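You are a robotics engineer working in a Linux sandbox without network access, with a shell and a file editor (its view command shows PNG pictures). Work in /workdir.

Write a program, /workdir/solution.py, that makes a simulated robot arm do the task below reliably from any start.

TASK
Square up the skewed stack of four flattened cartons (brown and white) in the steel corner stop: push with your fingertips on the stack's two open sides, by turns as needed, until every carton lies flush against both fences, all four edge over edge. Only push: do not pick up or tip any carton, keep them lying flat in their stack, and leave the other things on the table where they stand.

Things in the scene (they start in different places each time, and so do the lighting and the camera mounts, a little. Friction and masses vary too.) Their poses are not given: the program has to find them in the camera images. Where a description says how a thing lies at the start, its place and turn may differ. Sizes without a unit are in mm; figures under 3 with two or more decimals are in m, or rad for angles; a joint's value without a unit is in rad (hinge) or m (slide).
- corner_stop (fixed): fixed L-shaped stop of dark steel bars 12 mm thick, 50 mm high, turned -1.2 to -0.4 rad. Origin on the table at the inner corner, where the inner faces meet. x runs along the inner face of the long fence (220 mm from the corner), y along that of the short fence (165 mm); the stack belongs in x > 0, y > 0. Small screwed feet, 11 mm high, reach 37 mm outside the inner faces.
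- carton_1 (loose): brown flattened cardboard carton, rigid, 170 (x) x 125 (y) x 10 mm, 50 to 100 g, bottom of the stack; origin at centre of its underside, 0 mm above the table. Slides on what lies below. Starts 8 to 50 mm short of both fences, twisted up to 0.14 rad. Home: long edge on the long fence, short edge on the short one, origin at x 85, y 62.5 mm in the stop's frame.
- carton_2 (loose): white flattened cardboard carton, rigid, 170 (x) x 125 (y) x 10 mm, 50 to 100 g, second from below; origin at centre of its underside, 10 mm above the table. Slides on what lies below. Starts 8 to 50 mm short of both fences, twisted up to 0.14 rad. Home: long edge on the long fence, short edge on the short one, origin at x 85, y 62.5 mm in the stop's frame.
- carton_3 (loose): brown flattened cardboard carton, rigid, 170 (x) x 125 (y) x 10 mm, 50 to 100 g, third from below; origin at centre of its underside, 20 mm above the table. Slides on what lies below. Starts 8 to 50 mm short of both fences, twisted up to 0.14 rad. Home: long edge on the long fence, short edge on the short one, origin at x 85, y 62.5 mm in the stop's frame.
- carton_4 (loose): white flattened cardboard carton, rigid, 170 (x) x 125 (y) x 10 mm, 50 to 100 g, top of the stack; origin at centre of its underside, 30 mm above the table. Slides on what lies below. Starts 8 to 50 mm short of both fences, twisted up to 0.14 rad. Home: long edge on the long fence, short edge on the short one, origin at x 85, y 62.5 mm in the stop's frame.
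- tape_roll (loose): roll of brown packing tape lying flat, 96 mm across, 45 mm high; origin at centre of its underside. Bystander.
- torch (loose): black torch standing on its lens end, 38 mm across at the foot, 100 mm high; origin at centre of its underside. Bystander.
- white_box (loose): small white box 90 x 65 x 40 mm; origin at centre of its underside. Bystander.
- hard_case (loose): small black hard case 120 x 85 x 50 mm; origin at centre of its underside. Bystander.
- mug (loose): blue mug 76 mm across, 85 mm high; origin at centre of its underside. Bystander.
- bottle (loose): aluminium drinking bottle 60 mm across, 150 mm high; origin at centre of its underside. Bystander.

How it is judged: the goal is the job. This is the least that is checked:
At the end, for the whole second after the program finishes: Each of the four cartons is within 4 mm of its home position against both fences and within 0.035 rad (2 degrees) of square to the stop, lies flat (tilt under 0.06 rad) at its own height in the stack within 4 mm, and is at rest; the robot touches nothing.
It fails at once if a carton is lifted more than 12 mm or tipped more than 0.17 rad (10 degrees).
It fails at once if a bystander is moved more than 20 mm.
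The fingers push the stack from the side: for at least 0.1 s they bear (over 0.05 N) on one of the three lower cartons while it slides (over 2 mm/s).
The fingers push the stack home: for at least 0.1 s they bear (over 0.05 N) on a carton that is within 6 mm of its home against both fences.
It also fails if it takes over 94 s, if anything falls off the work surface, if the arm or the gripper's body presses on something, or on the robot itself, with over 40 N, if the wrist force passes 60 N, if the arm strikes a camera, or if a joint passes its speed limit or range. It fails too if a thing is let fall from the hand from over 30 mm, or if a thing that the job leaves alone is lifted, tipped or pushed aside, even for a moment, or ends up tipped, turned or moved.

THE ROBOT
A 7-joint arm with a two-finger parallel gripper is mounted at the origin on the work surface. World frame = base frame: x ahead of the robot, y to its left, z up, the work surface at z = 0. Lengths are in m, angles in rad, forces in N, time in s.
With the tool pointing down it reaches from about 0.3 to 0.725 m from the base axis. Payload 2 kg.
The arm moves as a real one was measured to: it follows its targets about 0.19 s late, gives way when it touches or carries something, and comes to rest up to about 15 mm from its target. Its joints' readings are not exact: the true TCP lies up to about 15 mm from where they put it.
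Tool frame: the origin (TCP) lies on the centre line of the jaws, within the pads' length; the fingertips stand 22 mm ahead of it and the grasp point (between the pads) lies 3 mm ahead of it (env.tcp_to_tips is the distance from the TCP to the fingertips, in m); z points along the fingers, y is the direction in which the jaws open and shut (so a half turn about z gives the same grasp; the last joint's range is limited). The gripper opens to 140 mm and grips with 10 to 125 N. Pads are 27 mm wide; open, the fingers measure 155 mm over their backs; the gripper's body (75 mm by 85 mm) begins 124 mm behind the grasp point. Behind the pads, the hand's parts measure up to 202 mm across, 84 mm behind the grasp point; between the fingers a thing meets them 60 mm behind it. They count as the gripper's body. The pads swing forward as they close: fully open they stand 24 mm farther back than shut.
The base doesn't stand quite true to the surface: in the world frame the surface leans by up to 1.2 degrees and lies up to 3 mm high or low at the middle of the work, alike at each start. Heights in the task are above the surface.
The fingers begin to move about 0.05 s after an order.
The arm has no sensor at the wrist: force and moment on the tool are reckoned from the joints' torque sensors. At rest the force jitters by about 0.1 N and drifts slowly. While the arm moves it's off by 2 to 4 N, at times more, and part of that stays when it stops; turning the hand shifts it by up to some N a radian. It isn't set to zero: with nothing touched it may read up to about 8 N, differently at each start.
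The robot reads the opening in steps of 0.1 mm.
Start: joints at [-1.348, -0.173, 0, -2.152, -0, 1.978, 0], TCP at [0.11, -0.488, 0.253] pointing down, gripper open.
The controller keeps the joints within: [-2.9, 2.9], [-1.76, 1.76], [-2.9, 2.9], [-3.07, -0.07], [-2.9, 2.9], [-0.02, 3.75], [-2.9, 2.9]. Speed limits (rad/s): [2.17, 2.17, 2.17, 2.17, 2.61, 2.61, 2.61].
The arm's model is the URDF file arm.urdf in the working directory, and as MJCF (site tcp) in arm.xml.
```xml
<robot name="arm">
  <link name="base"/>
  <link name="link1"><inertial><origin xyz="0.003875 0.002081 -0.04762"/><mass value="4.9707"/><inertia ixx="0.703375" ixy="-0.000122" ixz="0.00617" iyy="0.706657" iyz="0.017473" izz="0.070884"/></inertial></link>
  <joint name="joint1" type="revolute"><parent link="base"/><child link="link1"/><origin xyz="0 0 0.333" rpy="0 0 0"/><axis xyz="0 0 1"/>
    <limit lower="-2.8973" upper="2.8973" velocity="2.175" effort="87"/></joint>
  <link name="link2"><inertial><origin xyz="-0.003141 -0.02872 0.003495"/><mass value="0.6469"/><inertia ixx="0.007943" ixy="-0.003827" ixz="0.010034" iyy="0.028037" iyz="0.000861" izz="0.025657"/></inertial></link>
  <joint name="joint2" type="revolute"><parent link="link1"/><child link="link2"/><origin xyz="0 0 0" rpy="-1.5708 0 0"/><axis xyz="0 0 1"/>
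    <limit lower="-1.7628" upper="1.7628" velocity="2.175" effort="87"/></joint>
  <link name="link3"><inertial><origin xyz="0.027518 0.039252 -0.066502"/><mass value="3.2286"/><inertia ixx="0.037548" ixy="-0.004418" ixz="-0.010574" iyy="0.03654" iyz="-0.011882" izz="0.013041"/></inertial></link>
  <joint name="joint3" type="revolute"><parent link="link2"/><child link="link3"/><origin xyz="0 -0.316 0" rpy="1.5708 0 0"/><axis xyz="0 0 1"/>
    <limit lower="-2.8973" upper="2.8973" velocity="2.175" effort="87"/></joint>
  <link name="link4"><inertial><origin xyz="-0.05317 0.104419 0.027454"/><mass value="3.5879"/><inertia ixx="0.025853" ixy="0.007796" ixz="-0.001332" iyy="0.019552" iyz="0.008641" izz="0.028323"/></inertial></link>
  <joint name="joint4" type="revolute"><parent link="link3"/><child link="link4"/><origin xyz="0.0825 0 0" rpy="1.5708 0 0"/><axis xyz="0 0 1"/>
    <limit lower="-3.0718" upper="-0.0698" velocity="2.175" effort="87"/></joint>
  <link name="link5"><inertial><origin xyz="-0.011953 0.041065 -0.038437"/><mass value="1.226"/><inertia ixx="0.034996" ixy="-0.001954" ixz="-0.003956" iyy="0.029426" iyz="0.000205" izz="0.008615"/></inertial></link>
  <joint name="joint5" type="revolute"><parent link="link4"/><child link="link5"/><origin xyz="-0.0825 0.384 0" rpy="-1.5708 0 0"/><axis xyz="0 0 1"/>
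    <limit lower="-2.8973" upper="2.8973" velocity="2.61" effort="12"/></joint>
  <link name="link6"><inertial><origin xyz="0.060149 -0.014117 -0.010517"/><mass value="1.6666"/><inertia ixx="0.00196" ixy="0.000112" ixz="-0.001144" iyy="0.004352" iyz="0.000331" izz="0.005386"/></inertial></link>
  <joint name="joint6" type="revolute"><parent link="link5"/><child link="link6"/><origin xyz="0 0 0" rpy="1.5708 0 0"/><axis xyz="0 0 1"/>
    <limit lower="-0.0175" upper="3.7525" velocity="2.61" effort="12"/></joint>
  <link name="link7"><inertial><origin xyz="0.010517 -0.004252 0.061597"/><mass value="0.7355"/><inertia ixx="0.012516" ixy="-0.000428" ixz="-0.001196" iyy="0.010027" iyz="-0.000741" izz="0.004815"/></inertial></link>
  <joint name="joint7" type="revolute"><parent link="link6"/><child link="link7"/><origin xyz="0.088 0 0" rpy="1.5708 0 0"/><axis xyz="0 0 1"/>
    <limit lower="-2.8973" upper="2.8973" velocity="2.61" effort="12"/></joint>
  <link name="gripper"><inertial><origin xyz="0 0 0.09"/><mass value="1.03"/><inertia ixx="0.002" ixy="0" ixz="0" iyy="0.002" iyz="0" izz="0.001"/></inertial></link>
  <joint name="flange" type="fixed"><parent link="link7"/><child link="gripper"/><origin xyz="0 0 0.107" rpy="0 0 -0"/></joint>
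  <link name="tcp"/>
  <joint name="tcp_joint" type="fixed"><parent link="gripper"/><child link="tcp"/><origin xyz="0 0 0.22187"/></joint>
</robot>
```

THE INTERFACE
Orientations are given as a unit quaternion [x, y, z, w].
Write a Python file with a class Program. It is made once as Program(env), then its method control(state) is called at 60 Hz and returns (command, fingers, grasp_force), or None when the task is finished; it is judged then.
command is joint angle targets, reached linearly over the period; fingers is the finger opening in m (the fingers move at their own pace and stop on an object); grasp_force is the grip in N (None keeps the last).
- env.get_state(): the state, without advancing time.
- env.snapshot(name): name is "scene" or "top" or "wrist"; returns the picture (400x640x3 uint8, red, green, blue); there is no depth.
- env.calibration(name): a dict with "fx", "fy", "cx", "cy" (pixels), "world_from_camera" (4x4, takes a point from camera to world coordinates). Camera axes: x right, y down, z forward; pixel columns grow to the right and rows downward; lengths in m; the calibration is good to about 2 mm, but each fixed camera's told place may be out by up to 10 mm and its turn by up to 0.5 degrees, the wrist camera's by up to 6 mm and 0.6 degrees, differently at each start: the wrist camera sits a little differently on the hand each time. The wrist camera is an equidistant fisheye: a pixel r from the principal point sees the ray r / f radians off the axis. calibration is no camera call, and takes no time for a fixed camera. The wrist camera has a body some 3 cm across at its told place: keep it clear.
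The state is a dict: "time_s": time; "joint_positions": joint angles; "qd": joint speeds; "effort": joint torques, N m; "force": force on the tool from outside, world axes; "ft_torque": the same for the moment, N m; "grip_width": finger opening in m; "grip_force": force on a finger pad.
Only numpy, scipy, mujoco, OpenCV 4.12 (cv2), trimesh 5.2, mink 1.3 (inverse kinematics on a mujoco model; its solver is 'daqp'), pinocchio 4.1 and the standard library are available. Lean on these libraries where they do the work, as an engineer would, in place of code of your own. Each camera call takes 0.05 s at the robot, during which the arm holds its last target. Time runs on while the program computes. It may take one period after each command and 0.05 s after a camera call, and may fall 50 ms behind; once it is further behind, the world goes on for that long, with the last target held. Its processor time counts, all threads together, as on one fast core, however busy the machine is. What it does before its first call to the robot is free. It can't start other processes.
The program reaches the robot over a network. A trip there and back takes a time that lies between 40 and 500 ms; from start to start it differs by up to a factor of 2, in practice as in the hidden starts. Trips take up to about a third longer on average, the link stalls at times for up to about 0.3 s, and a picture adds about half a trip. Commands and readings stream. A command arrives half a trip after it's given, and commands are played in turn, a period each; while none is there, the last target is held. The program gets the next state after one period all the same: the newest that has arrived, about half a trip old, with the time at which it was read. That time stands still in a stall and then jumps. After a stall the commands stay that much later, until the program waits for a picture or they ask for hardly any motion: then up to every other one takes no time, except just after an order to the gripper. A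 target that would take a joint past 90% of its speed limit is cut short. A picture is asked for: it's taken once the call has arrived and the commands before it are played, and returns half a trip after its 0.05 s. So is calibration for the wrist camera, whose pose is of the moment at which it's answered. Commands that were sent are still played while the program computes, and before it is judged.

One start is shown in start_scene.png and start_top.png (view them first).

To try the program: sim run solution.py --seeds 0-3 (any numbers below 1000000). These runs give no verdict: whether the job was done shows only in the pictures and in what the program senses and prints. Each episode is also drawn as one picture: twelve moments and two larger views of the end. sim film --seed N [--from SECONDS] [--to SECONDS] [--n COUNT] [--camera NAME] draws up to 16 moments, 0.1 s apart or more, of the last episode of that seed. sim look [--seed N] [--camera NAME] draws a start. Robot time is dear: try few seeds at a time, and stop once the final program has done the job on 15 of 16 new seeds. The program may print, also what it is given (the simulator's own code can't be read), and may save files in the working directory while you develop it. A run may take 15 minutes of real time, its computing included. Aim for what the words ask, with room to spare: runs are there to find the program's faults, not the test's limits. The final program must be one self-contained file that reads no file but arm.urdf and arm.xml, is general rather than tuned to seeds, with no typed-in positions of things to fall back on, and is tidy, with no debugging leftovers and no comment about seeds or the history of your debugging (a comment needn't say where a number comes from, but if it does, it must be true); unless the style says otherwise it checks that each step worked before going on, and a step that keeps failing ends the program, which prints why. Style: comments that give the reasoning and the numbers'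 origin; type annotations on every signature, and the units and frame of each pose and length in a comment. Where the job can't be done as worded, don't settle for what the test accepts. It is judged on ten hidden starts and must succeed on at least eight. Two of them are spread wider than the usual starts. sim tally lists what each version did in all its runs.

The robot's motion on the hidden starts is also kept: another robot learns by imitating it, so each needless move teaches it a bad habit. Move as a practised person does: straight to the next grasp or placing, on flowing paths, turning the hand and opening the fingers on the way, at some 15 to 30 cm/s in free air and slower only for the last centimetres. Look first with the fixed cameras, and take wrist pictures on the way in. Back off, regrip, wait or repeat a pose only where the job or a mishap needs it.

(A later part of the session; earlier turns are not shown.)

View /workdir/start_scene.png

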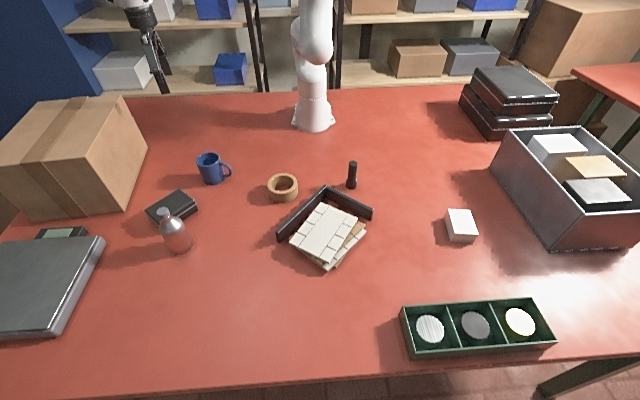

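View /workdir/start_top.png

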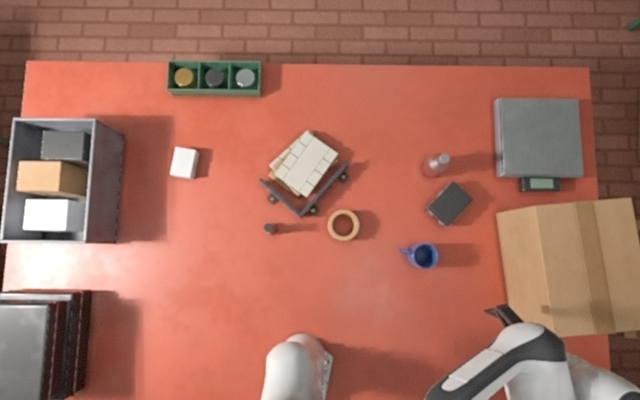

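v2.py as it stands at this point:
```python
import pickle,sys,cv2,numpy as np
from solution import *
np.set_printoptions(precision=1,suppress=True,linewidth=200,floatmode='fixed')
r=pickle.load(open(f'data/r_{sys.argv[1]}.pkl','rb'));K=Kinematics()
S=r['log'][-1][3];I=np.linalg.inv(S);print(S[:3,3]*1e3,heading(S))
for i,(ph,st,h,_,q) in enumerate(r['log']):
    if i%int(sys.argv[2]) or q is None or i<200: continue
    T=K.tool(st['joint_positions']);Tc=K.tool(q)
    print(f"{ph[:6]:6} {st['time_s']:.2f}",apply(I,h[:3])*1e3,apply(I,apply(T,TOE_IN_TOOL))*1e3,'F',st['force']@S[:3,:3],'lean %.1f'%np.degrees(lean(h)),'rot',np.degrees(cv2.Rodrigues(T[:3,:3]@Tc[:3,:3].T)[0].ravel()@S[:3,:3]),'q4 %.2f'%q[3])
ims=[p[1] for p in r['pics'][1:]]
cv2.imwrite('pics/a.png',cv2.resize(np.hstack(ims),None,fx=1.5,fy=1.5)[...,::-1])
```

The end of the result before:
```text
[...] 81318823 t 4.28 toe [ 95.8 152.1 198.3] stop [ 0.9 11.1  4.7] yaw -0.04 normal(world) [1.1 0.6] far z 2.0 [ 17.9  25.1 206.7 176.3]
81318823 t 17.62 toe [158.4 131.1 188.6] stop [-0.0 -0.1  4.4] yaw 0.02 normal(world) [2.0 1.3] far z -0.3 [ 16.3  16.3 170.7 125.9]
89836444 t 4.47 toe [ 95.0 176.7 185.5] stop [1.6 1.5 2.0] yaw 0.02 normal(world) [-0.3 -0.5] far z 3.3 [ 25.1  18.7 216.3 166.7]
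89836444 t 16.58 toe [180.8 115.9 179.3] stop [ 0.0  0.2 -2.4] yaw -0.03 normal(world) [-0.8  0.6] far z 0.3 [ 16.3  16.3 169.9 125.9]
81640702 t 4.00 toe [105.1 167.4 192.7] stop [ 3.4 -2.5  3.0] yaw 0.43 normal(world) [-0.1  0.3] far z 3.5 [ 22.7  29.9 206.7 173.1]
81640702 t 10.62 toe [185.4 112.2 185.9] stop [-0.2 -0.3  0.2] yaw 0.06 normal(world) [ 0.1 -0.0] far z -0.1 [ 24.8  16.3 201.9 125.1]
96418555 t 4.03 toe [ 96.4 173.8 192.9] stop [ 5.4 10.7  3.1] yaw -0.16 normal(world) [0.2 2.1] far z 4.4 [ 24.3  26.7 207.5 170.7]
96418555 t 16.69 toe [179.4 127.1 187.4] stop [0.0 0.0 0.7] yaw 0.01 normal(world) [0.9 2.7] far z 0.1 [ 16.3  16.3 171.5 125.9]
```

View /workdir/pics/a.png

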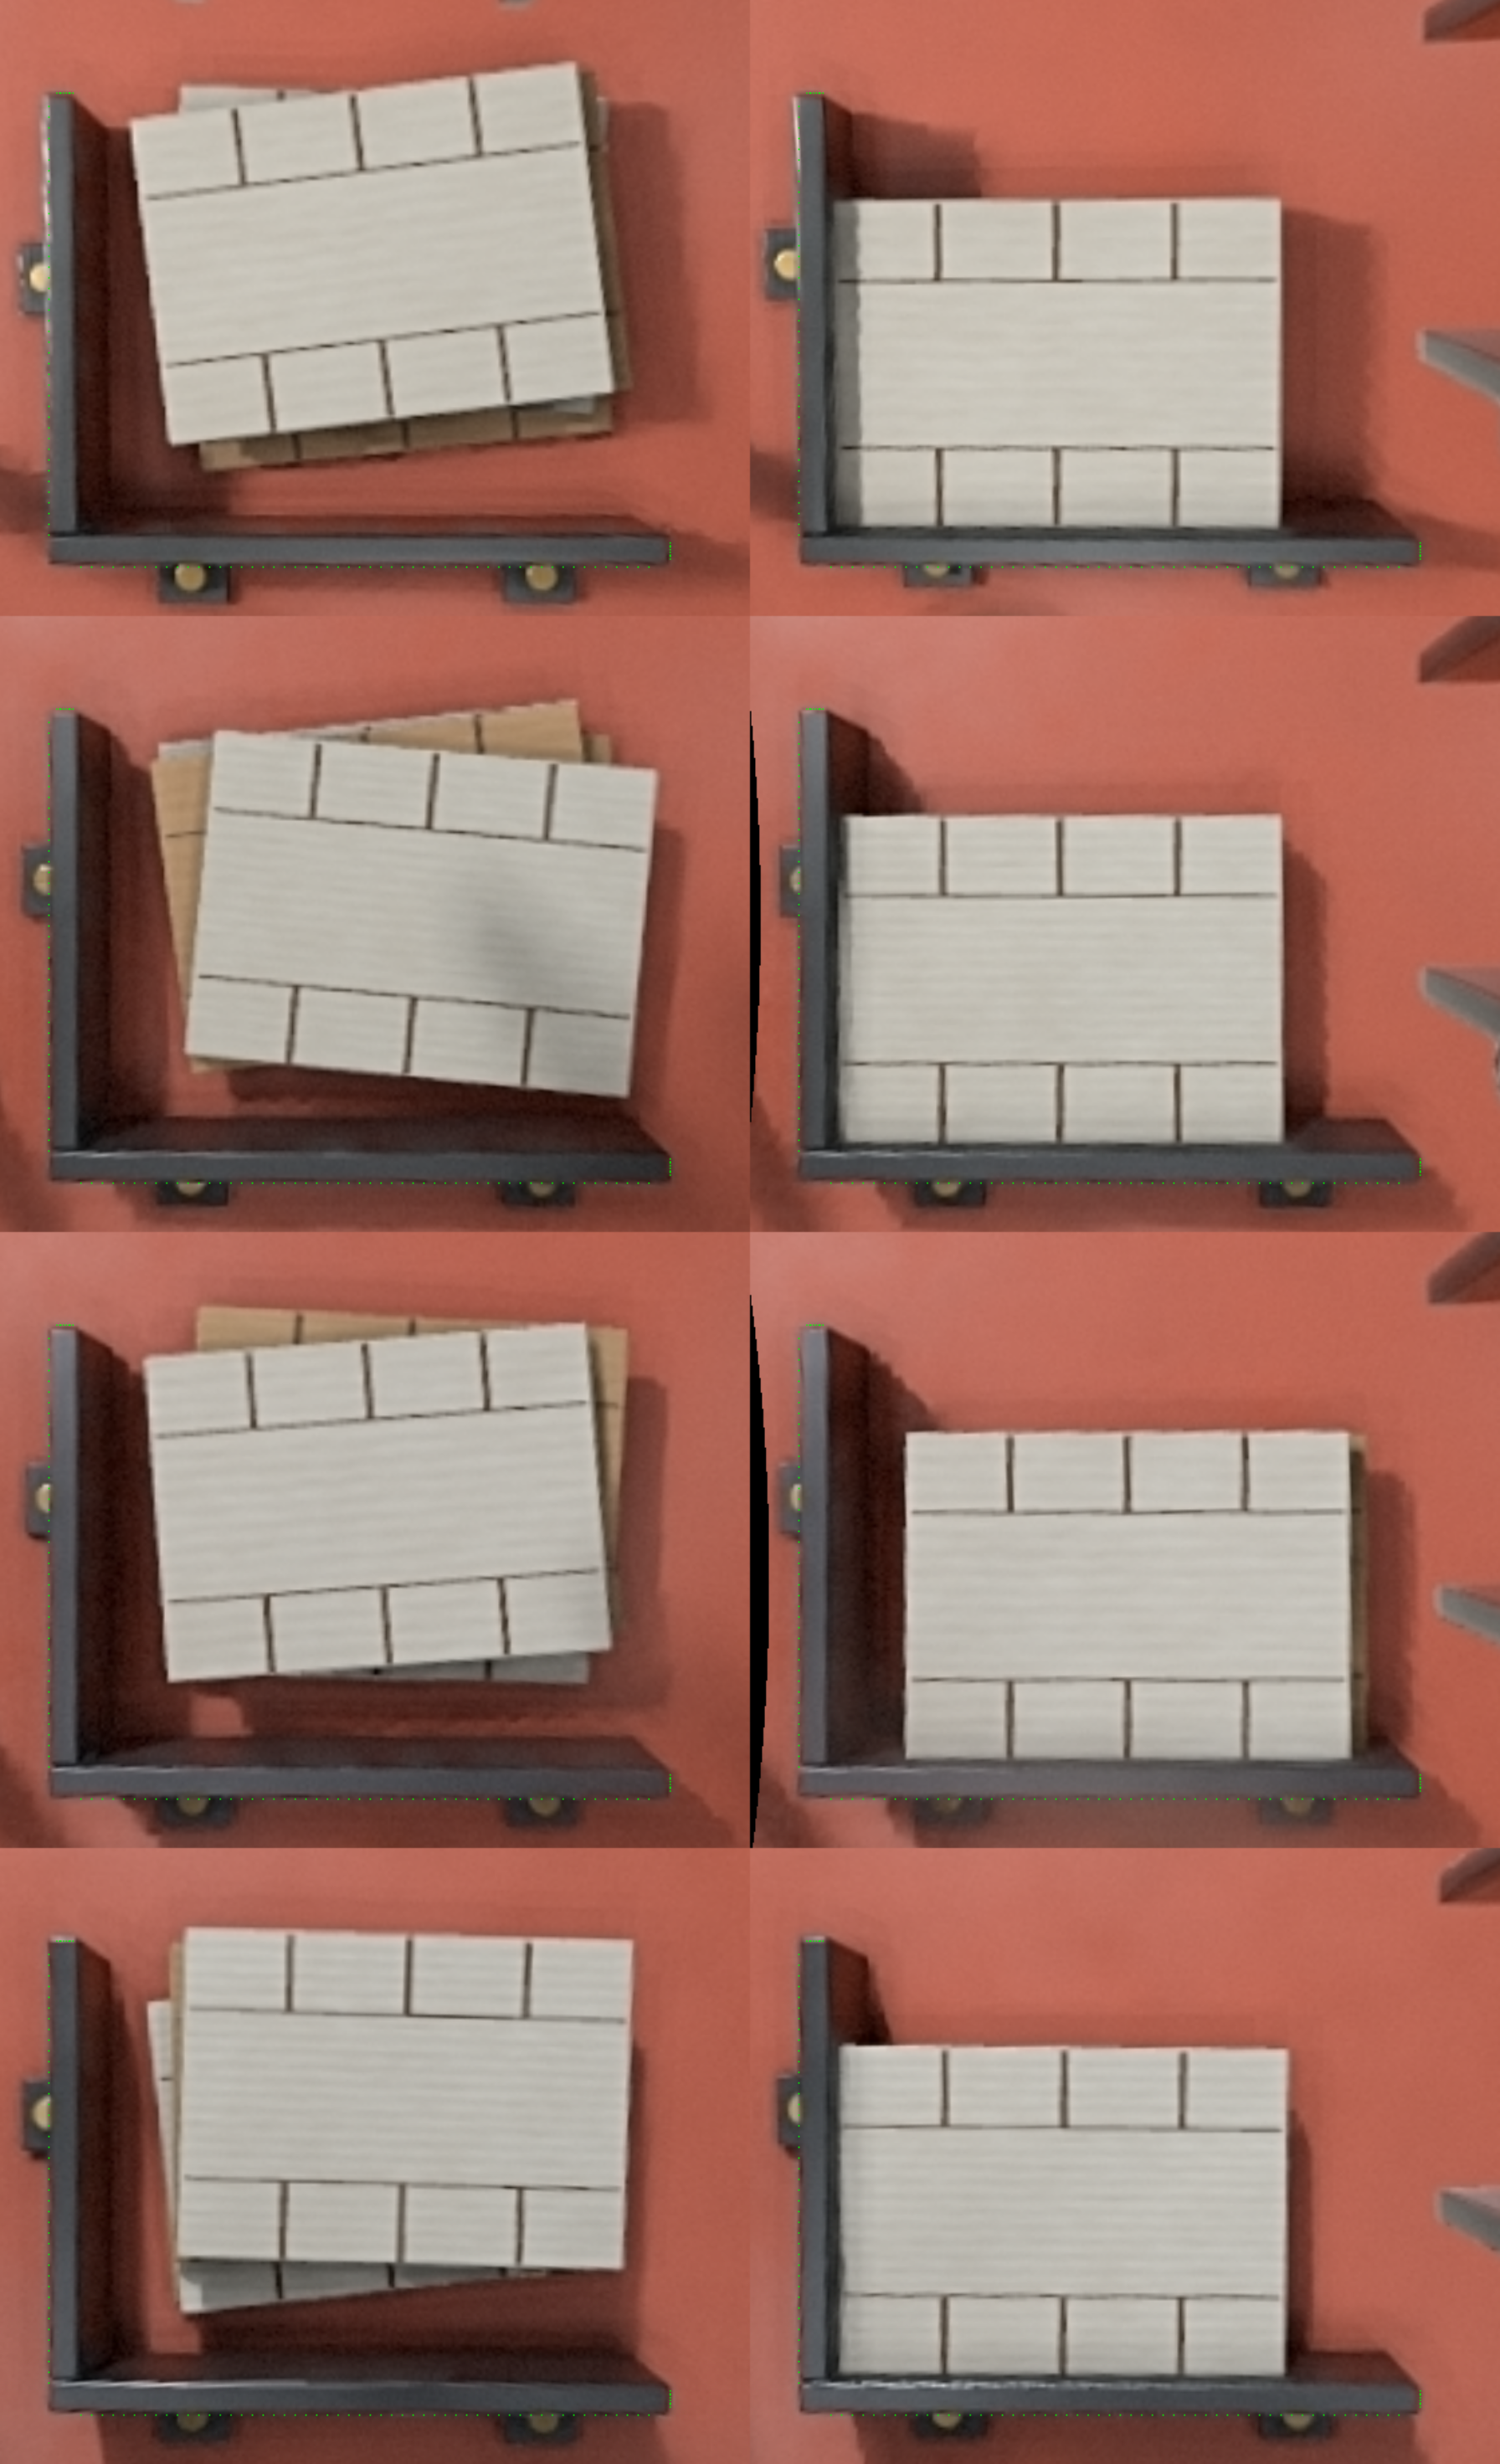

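```bash
cd /workdir; sed -i "s/^S=r\['log'\]\[-1\]\[3\]/S=next(l[3] for l in r['log'] if l[0]=='feel_for_table')/" v2.py; python v2.py 81640702 4 | awk '$2>5.4 && $2<9.3'; echo;  python v2.py 81318823 4 | awk '$2>6.2 && $2<10.3'
```

```text
feel_f 5.46 [127.5 200.9   6.4] [119.0 198.1  16.4] F [-1.6  0.3 -0.1] lean -2.0 rot [ 0.2  1.4 -0.7] q4 -1.29
feel_f 5.53 [127.5 200.9   4.1] [119.2 198.4  16.8] F [-2.6  0.3 -0.1] lean -2.0 rot [ 0.2  1.3 -0.7] q4 -1.29
feel_f 5.59 [127.5 200.9   1.7] [119.5 198.8  17.2] F [-2.6 -0.1  0.1] lean -2.0 rot [ 0.3  1.3 -0.7] q4 -1.29
feel_f 5.65 [127.5 200.9  -0.6] [119.6 198.9  17.3] F [-2.4 -0.5 -0.1] lean -2.0 rot [ 0.3  1.3 -0.7] q4 -1.29
feel_f 5.72 [127.5 200.9  -2.9] [119.7 199.0  16.7] F [-3.2 -0.3  0.3] lean -2.0 rot [ 0.3  1.3 -0.7] q4 -1.29
feel_f 5.79 [127.5 200.9  -5.3] [119.8 199.1  15.2] F [-2.3  0.3 -1.3] lean -2.0 rot [ 0.3  1.2 -0.7] q4 -1.29
feel_f 5.85 [127.5 200.9  -7.6] [119.9 199.2  13.4] F [-3.9  0.3 -1.4] lean -2.0 rot [ 0.3  1.2 -0.7] q4 -1.29
feel_f 5.92 [127.5 200.9  -9.9] [119.9 199.3  10.5] F [-3.1  0.5  0.1] lean -2.0 rot [ 0.3  1.3 -0.7] q4 -1.29
feel_f 5.98 [127.5 200.9 -12.3] [119.9 199.3   8.1] F [-1.9  1.5 -1.4] lean -2.0 rot [ 0.3  1.3 -0.7] q4 -1.29
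feel_f 6.06 [127.5 200.9 -14.6] [120.0 199.4   5.1] F [-5.0 -1.9 16.8] lean -2.0 rot [ 0.3  1.3 -0.7] q4 -1.29
feel_f 6.12 [127.5 200.9 -16.9] [120.8 200.1   5.4] F [-3.2 -0.0  1.3] lean -2.0 rot [ 0.4  1.1 -0.7] q4 -1.29
stroke 6.18 [127.4 200.4  -9.3] [121.0 200.2   5.0] F [-4.8 -1.1  5.6] lean -2.0 rot [ 0.4  1.1 -0.7] q4 -1.29
stroke 6.25 [126.8 197.4  -1.6] [120.9 200.2   5.0] F [-5.4 -1.1  8.9] lean -2.0 rot [ 0.4  1.1 -0.7] q4 -1.31
stroke 6.33 [125.7 192.3   0.9] [120.9 200.2   5.0] F [-5.2 -0.7  7.9] lean -2.0 rot [ 0.4  1.1 -0.7] q4 -1.34
stroke 6.39 [124.6 186.9   1.6] [120.9 200.1   4.9] F [-5.3 -1.1  9.2] lean -2.0 rot [ 0.4  1.1 -0.7] q4 -1.37
stroke 6.46 [123.5 181.6   1.8] [120.9 200.1   4.9] F [-5.6 -1.5 10.7] lean -2.0 rot [ 0.4  1.1 -0.7] q4 -1.40
stroke 6.53 [122.3 176.3   1.8] [121.0 200.2   5.0] F [-5.8 -1.6  9.2] lean -2.0 rot [ 0.4  1.1 -0.7] q4 -1.43
stroke 6.58 [121.2 170.9   1.9] [121.1 200.2   5.1] F [-5.9 -1.0  6.1] lean -2.0 rot [ 0.4  1.1 -0.7] q4 -1.46
stroke 6.65 [120.1 165.6   1.9] [121.1 200.1   5.2] F [-5.8  0.4  4.7] lean -2.0 rot [ 0.4  1.1 -0.7] q4 -1.49
stroke 6.72 [119.0 160.3   1.9] [121.1 199.9   5.1] F [-4.9  2.3  4.6] lean -2.0 rot [ 0.5  1.0 -0.7] q4 -1.51
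stroke 6.79 [117.8 154.9   1.9] [121.1 199.7   5.0] F [-4.7  3.1  2.9] lean -2.0 rot [ 0.6  0.9 -0.6] q4 -1.54
stroke 6.84 [116.7 149.6   1.8] [121.4 199.2   4.8] F [-4.7  4.2  2.7] lean -2.0 rot [ 0.8  0.7 -0.5] q4 -1.56
stroke 6.92 [115.6 144.3   1.6] [122.0 197.0   4.5] F [-1.6  4.3  2.5] lean -2.0 rot [ 1.0  0.4 -0.4] q4 -1.59
stroke 6.98 [114.5 138.9   1.4] [122.5 194.0   4.3] F [-2.1  4.3  1.8] lean -2.0 rot [ 1.1  0.3 -0.4] q4 -1.61
stroke 7.05 [113.3 133.6   1.3] [123.0 189.5   4.2] F [-3.0  3.3  0.2] lean -2.0 rot [ 1.2  0.1 -0.4] q4 -1.64
stroke 7.12 [112.2 128.3   1.1] [123.3 184.2   4.1] F [-2.5  3.5  2.8] lean -2.0 rot [ 1.2  0.1 -0.5] q4 -1.66
stroke 7.18 [111.1 123.1   1.1] [123.3 178.4   4.0] F [-2.5  4.6  2.6] lean -2.0 rot [ 1.2  0.1 -0.5] q4 -1.68
stroke 7.26 [110.5 120.0   1.0] [122.9 172.2   4.0] F [-2.3  3.7  1.8] lean -2.0 rot [ 1.2  0.0 -0.6] q4 -1.70
stroke 7.32 [110.4 117.7   0.9] [122.5 167.7   3.9] F [-1.7  4.0  1.7] lean -2.0 rot [ 1.3 -0.0 -0.6] q4 -1.70
stroke 7.39 [110.4 115.4   0.9] [121.7 162.0   3.8] F [-0.7  4.0  1.4] lean -2.0 rot [ 1.3 -0.0 -0.6] q4 -1.71
stroke 7.46 [110.4 113.0   0.8] [120.8 156.9   3.7] F [-0.6  4.1  0.8] lean -2.0 rot [ 1.3 -0.0 -0.6] q4 -1.72
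stroke 7.53 [110.4 110.7   0.7] [119.7 151.7   3.7] F [-0.2  4.3  2.1] lean -2.0 rot [ 1.3 -0.0 -0.6] q4 -1.73
stroke 7.59 [110.4 108.4   0.7] [118.6 146.6   3.7] F [0.2 3.4 0.1] lean -2.0 rot [ 1.3 -0.0 -0.6] q4 -1.74
stroke 7.66 [110.4 106.0   0.7] [117.6 142.5   3.7] F [-0.9  4.6 -0.9] lean -2.0 rot [ 1.3 -0.0 -0.6] q4 -1.74
stroke 7.72 [110.4 103.7   0.7] [117.6 140.7   3.7] F [-0.9  7.6 -0.9] lean -2.0 rot [ 1.5 -0.2 -0.6] q4 -1.75
stroke 7.79 [110.4 101.4   0.6] [117.6 140.4   3.6] F [-1.0  9.1 -0.0] lean -2.0 rot [ 1.8 -0.4 -0.5] q4 -1.76
glide  7.86 [110.4 100.7   0.6] [117.6 140.4   3.5] F [-0.7  9.2 -0.4] lean -2.0 rot [ 1.9 -0.6 -0.5] q4 -1.76
glide  7.92 [110.4 103.2   0.6] [117.6 140.2   3.5] F [-0.6 10.5 -0.3] lean -2.0 rot [ 2.1 -0.7 -0.5] q4 -1.75
glide  7.99 [110.4 108.4   0.6] [117.5 139.6   3.6] F [-0.3  8.8  0.4] lean -2.0 rot [ 2.2 -0.8 -0.4] q4 -1.74
glide  8.06 [110.4 116.3   0.6] [117.2 136.9   3.6] F [0.5 7.4 0.9] lean -2.0 rot [ 2.1 -0.7 -0.4] q4 -1.71
glide  8.12 [110.4 126.8   0.6] [117.4 133.0   3.5] F [0.4 5.8 0.9] lean -2.0 rot [ 2.0 -0.6 -0.4] q4 -1.67
glide  8.18 [110.4 137.6   0.6] [117.6 130.6   3.7] F [-3.0 10.3 -1.4] lean -2.0 rot [ 2.0 -0.6 -0.3] q4 -1.63
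glide  8.26 [110.4 145.7   0.6] [116.7 130.5   3.6] F [-0.2  8.0 -1.0] lean -2.0 rot [ 2.1 -0.6 -0.1] q4 -1.60
glide  8.32 [110.4 151.2   0.6] [116.6 130.6   3.6] F [ 0.7  7.2 -0.7] lean -2.0 rot [ 2.2 -0.6 -0.1] q4 -1.58
glide  8.38 [110.4 154.9   1.8] [116.5 130.8   3.6] F [ 1.1  5.3 -0.7] lean -2.0 rot [ 2.2 -0.6 -0.0] q4 -1.57
glide  8.46 [110.4 158.0   6.1] [115.7 131.2   3.6] F [ 0.4  1.3 -1.4] lean -2.0 rot [ 2.1 -0.6  0.0] q4 -1.55
glide  8.53 [110.4 160.4  13.7] [113.4 131.7   3.5] F [-0.6 -1.0 -1.9] lean -2.0 rot [ 1.9 -0.3  0.2] q4 -1.54
glide  8.58 [110.4 161.8  24.2] [111.3 134.4   3.8] F [-1.0  0.1 -1.9] lean -2.0 rot [ 1.7 -0.1  0.4] q4 -1.53
glide  8.66 [110.4 162.3  34.3] [109.3 140.9   4.6] F [-4.1  0.4  0.1] lean -2.0 rot [ 1.5 -0.0  0.5] q4 -1.53
glide  8.72 [110.4 162.4  41.7] [107.9 147.7   5.2] F [-2.2  0.1 -1.4] lean -2.0 rot [ 1.5 -0.0  0.7] q4 -1.52
glide  8.79 [110.9 162.0  48.6] [106.8 153.7   5.9] F [-2.5 -1.0 -0.0] lean -2.0 rot [ 1.5 -0.0  1.5] q4 -1.52
glide  8.86 [112.4 160.8  56.8] [106.2 158.5   7.7] F [-2.0 -0.9 -0.8] lean -1.9 rot [ 1.4 -0.0  3.6] q4 -1.51
glide  8.93 [114.8 159.0  65.8] [106.2 161.9  11.6] F [-1.0 -0.0 -2.5] lean -1.8 rot [1.2 0.0 6.9] q4 -1.50
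glide  8.98 [118.0 156.5  75.5] [107.0 164.2  17.0] F [-3.6  1.8 -3.3] lean -1.7 rot [ 1.0  0.0 11.4] q4 -1.49
glide  9.06 [121.9 153.4  85.8] [109.0 166.9  25.3] F [-2.7 -0.1 -0.1] lean -1.5 rot [ 0.9 -0.1 16.8] q4 -1.48
glide  9.12 [126.2 150.1  95.9] [110.8 168.5  33.1] F [-2.1  0.4 -1.1] lean -1.4 rot [ 0.8 -0.1 22.6] q4 -1.46
glide  9.19 [130.6 146.7 105.4] [112.2 169.3  40.9] F [-2.5  1.1 -1.4] lean -1.3 rot [ 0.6 -0.2 28.0] q4 -1.45
glide  9.25 [135.1 143.2 114.5] [113.5 169.1  48.0] F [-2.2  2.3 -1.8] lean -1.1 rot [ 0.5 -0.3 32.8] q4 -1.43

feel_f 6.27 [125.5 217.9 -10.5] [123.1 210.4  11.7] F [-2.3  2.4  1.5] lean 11.9 rot [-1.1 -0.2 -0.3] q4 -1.06
feel_f 6.33 [125.5 217.9 -12.8] [123.1 210.3   9.3] F [-1.1  2.5  2.2] lean 11.9 rot [-1.1 -0.2 -0.3] q4 -1.06
feel_f 6.41 [125.5 217.9 -15.2] [123.6 211.1   9.2] F [-2.1  2.8  3.4] lean 11.9 rot [-1.0 -0.2 -0.3] q4 -1.05
stroke 6.47 [125.4 217.4  -6.7] [123.8 211.3   8.8] F [-3.6 -1.2 11.0] lean 11.8 rot [-0.8 -0.2 -0.3] q4 -1.06
stroke 6.53 [124.9 214.4   1.8] [123.8 211.4   8.8] F [-3.5 -1.2 10.4] lean 11.3 rot [-0.3 -0.2 -0.3] q4 -1.06
stroke 6.61 [124.0 209.3   4.5] [123.8 211.3   8.7] F [-3.3 -1.2 10.9] lean 10.4 rot [ 0.6 -0.2 -0.3] q4 -1.07
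stroke 6.67 [123.1 203.9   5.3] [123.8 211.3   8.6] F [-3.3 -1.5 11.8] lean 9.4 rot [ 1.5 -0.2 -0.3] q4 -1.07
stroke 6.73 [122.2 198.6   5.5] [123.8 211.3   8.6] F [-3.3 -1.8 12.8] lean 8.5 rot [ 2.5 -0.2 -0.3] q4 -1.07
stroke 6.81 [121.3 193.3   5.5] [123.8 211.2   8.5] F [-3.4 -1.8 14.0] lean 7.5 rot [ 3.4 -0.2 -0.3] q4 -1.08
stroke 6.88 [120.4 187.9   5.5] [123.9 211.5   8.8] F [-3.9 -2.7 10.3] lean 6.6 rot [ 4.4 -0.2 -0.3] q4 -1.08
stroke 6.94 [119.5 182.6   5.5] [123.9 211.5   8.9] F [-3.9 -2.5  8.8] lean 5.6 rot [ 5.4 -0.3 -0.3] q4 -1.08
stroke 6.94 [118.5 177.3   5.5] [123.9 211.5   8.9] F [-3.9 -2.5  8.8] lean 4.7 rot [ 6.3 -0.3 -0.3] q4 -1.08
stroke 7.07 [117.6 171.9   5.5] [123.7 211.2   9.1] F [-1.4  2.1  4.7] lean 3.7 rot [ 7.2 -0.2 -0.3] q4 -1.08
stroke 7.13 [116.7 166.6   5.5] [123.5 210.8   9.1] F [0.1 4.0 3.8] lean 2.8 rot [ 8.1 -0.2 -0.2] q4 -1.08
stroke 7.20 [115.8 161.3   5.5] [123.3 209.6   9.0] F [-0.7  5.9  3.1] lean 1.8 rot [ 8.8 -0.2 -0.1] q4 -1.09
stroke 7.27 [114.9 155.9   5.5] [123.0 207.2   9.0] F [0.2 4.4 5.4] lean 0.9 rot [ 9.2 -0.1  0.0] q4 -1.09
stroke 7.33 [113.9 150.6   5.5] [122.6 203.8   9.0] F [-0.3  5.4  5.5] lean 0.1 rot [ 9.4 -0.1  0.3] q4 -1.09
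stroke 7.40 [113.0 145.3   5.5] [122.1 199.8   9.0] F [-0.3  5.4  5.5] lean -0.7 rot [ 9.4 -0.1  0.6] q4 -1.10
stroke 7.47 [112.1 139.9   5.5] [121.3 194.6   9.0] F [-0.4  6.3  5.1] lean -1.3 rot [ 9.0 -0.1  0.8] q4 -1.12
stroke 7.54 [111.2 134.6   5.5] [120.5 189.7   9.1] F [0.2 3.5 3.5] lean -1.6 rot [ 8.4 -0.0  0.9] q4 -1.15
stroke 7.61 [110.3 129.3   5.5] [119.7 184.7   9.1] F [-1.2  4.1  3.5] lean -1.8 rot [7.7 0.0 0.9] q4 -1.18
stroke 7.67 [109.4 123.9   5.5] [118.9 179.7   9.1] F [0.6 5.9 4.0] lean -1.9 rot [6.9 0.0 1.0] q4 -1.22
stroke 7.74 [108.7 120.3   5.5] [118.1 175.0   9.2] F [1.4 6.3 3.5] lean -2.0 rot [6.1 0.0 1.0] q4 -1.24
stroke 7.81 [108.6 117.9   5.5] [117.6 171.1   9.2] F [-0.2  6.9  2.4] lean -2.0 rot [ 5.4 -0.0  1.0] q4 -1.26
stroke 7.87 [108.6 115.6   5.5] [117.2 168.4   9.2] F [0.4 5.7 3.5] lean -2.0 rot [ 4.9 -0.1  1.0] q4 -1.27
stroke 7.93 [108.6 113.3   5.5] [117.0 165.9   9.1] F [-1.1  6.3  5.2] lean -2.0 rot [ 4.5 -0.1  1.0] q4 -1.29
stroke 8.01 [108.6 110.9   5.5] [116.6 162.9   9.1] F [0.7 6.3 5.2] lean -2.0 rot [ 4.1 -0.2  1.0] q4 -1.30
stroke 8.07 [108.6 108.6   5.5] [115.6 158.7   9.1] F [0.1 6.3 4.7] lean -2.0 rot [ 3.7 -0.2  1.0] q4 -1.32
stroke 8.14 [108.6 106.3   5.5] [114.3 153.4   9.2] F [-0.5  6.9  3.8] lean -2.0 rot [ 3.2 -0.1  1.0] q4 -1.33
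stroke 8.21 [108.6 103.9   5.5] [113.0 147.9   9.2] F [0.3 6.0 3.1] lean -2.0 rot [2.7 0.0 1.0] q4 -1.34
stroke 8.27 [108.6 101.6   5.5] [112.0 143.4   9.3] F [0.0 7.9 3.6] lean -2.0 rot [2.3 0.1 1.0] q4 -1.36
stroke 8.33 [108.6  99.3   5.5] [111.3 139.5   9.4] F [0.3 6.7 4.4] lean -2.0 rot [2.1 0.2 0.9] q4 -1.37
stroke 8.40 [108.6  96.9   5.5] [111.0 137.0   9.3] F [0.2 7.6 3.0] lean -2.0 rot [2.1 0.2 0.8] q4 -1.38
stroke 8.47 [108.6  94.6   5.5] [111.1 135.3   9.3] F [-0.7  7.9  4.0] lean -2.0 rot [2.2 0.1 0.8] q4 -1.40
stroke 8.53 [108.6  92.3   5.5] [111.1 133.5   9.3] F [-0.3  6.5  4.0] lean -2.0 rot [2.2 0.1 0.7] q4 -1.41
stroke 8.60 [108.6  89.9   5.5] [111.2 131.2   9.2] F [0.2 6.9 5.2] lean -2.0 rot [2.2 0.1 0.6] q4 -1.42
stroke 8.66 [108.6  87.6   5.5] [111.4 129.4   9.3] F [-0.8  7.5  4.4] lean -2.0 rot [2.2 0.1 0.5] q4 -1.43
stroke 8.73 [108.6  85.3   5.5] [111.3 128.5   9.2] F [-0.9  9.0  4.1] lean -2.0 rot [2.4 0.0 0.5] q4 -1.45
stroke 8.81 [108.6  82.9   5.5] [110.9 127.6   9.3] F [-0.3  7.1  3.0] lean -2.0 rot [ 2.6 -0.1  0.5] q4 -1.46
stroke 8.87 [108.6  80.6   5.5] [110.6 126.6   9.3] F [-0.5  8.4  2.7] lean -2.0 rot [ 2.6 -0.1  0.5] q4 -1.47
stroke 8.94 [108.6  78.3   5.5] [110.5 125.3   9.3] F [0.5 9.2 3.2] lean -2.0 rot [ 2.8 -0.2  0.4] q4 -1.48
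stroke 9.00 [108.6  75.9   5.5] [110.4 124.1   9.4] F [-0.2 11.1  2.1] lean -2.0 rot [ 2.8 -0.2  0.4] q4 -1.49
stroke 9.07 [108.6  73.6   5.5] [110.3 124.2   9.4] F [ 1.1 12.7  2.8] lean -2.0 rot [ 3.1 -0.4  0.4] q4 -1.50
glide  9.13 [108.6  74.9   5.5] [110.2 124.2   9.5] F [ 1.3 12.7  2.1] lean -2.0 rot [ 3.3 -0.5  0.4] q4 -1.50
glide  9.21 [108.6  78.9   5.5] [110.2 124.3   9.6] F [ 1.3 13.4  1.0] lean -2.0 rot [ 3.6 -0.6  0.4] q4 -1.48
glide  9.28 [108.6  85.5   5.5] [110.2 124.3   9.7] F [ 1.1 14.5  0.1] lean -2.0 rot [ 3.8 -0.7  0.4] q4 -1.44
glide  9.33 [108.6  94.7   5.5] [110.2 124.4   9.7] F [ 1.6 15.6 -0.9] lean -2.0 rot [ 4.0 -0.8  0.4] q4 -1.40
glide  9.40 [108.6 106.6   5.5] [110.3 124.5   9.9] F [ 1.4 16.9 -0.7] lean -2.0 rot [ 4.2 -0.9  0.4] q4 -1.33
glide  9.47 [108.6 118.2   5.5] [110.3 124.6  10.1] F [ 0.5 17.5 -0.9] lean -2.0 rot [ 4.4 -1.0  0.4] q4 -1.26
glide  9.54 [108.6 127.2   5.5] [110.2 124.7  10.7] F [ 0.8 17.0 -1.3] lean -1.9 rot [ 4.5 -1.1  0.4] q4 -1.20
glide  9.61 [108.6 133.6   5.5] [110.3 124.9  11.3] F [-0.0 15.3 -1.4] lean -1.7 rot [ 4.4 -1.1  0.4] q4 -1.16
glide  9.68 [108.6 137.6   6.0] [110.2 125.0  11.4] F [ 0.8 14.7 -1.5] lean -1.5 rot [ 4.3 -1.1  0.4] q4 -1.14
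glide  9.73 [108.6 140.9   9.3] [110.1 125.2  11.7] F [ 0.5 11.8 -1.0] lean -1.3 rot [ 4.1 -1.1  0.5] q4 -1.13
glide  9.80 [108.6 143.6  16.0] [109.9 125.3  12.4] F [ 1.6  8.7 -0.5] lean -1.1 rot [ 3.6 -1.0  0.5] q4 -1.11
glide  9.87 [108.6 145.3  25.7] [109.4 125.2  13.4] F [0.4 4.4 0.6] lean -0.9 rot [ 2.7 -0.7  0.5] q4 -1.11
glide  9.94 [108.6 146.0  37.2] [107.9 124.9  13.9] F [0.0 2.2 1.9] lean -0.7 rot [ 1.5 -0.1  0.6] q4 -1.10
glide  10.00 [108.6 146.2  46.5] [106.6 125.7  13.6] F [-0.6  0.6  2.1] lean -0.6 rot [0.7 0.3 0.6] q4 -1.10
glide  10.07 [109.4 145.7  53.9] [105.8 129.6  12.8] F [-1.9  1.4  2.3] lean -0.5 rot [0.3 0.5 1.2] q4 -1.10
glide  10.14 [111.5 144.6  60.6] [105.6 134.1  12.0] F [-0.2  1.5  0.9] lean -0.3 rot [0.1 0.5 2.7] q4 -1.10
glide  10.21 [115.3 142.5  67.0] [105.6 138.4  12.4] F [-1.4  2.2  0.2] lean -0.2 rot [0.0 0.4 5.3] q4 -1.10
glide  10.27 [120.7 139.5  72.8] [105.9 141.6  14.7] F [-0.5  2.6 -0.0] lean 0.0 rot [-0.0  0.4  9.1] q4 -1.10
```

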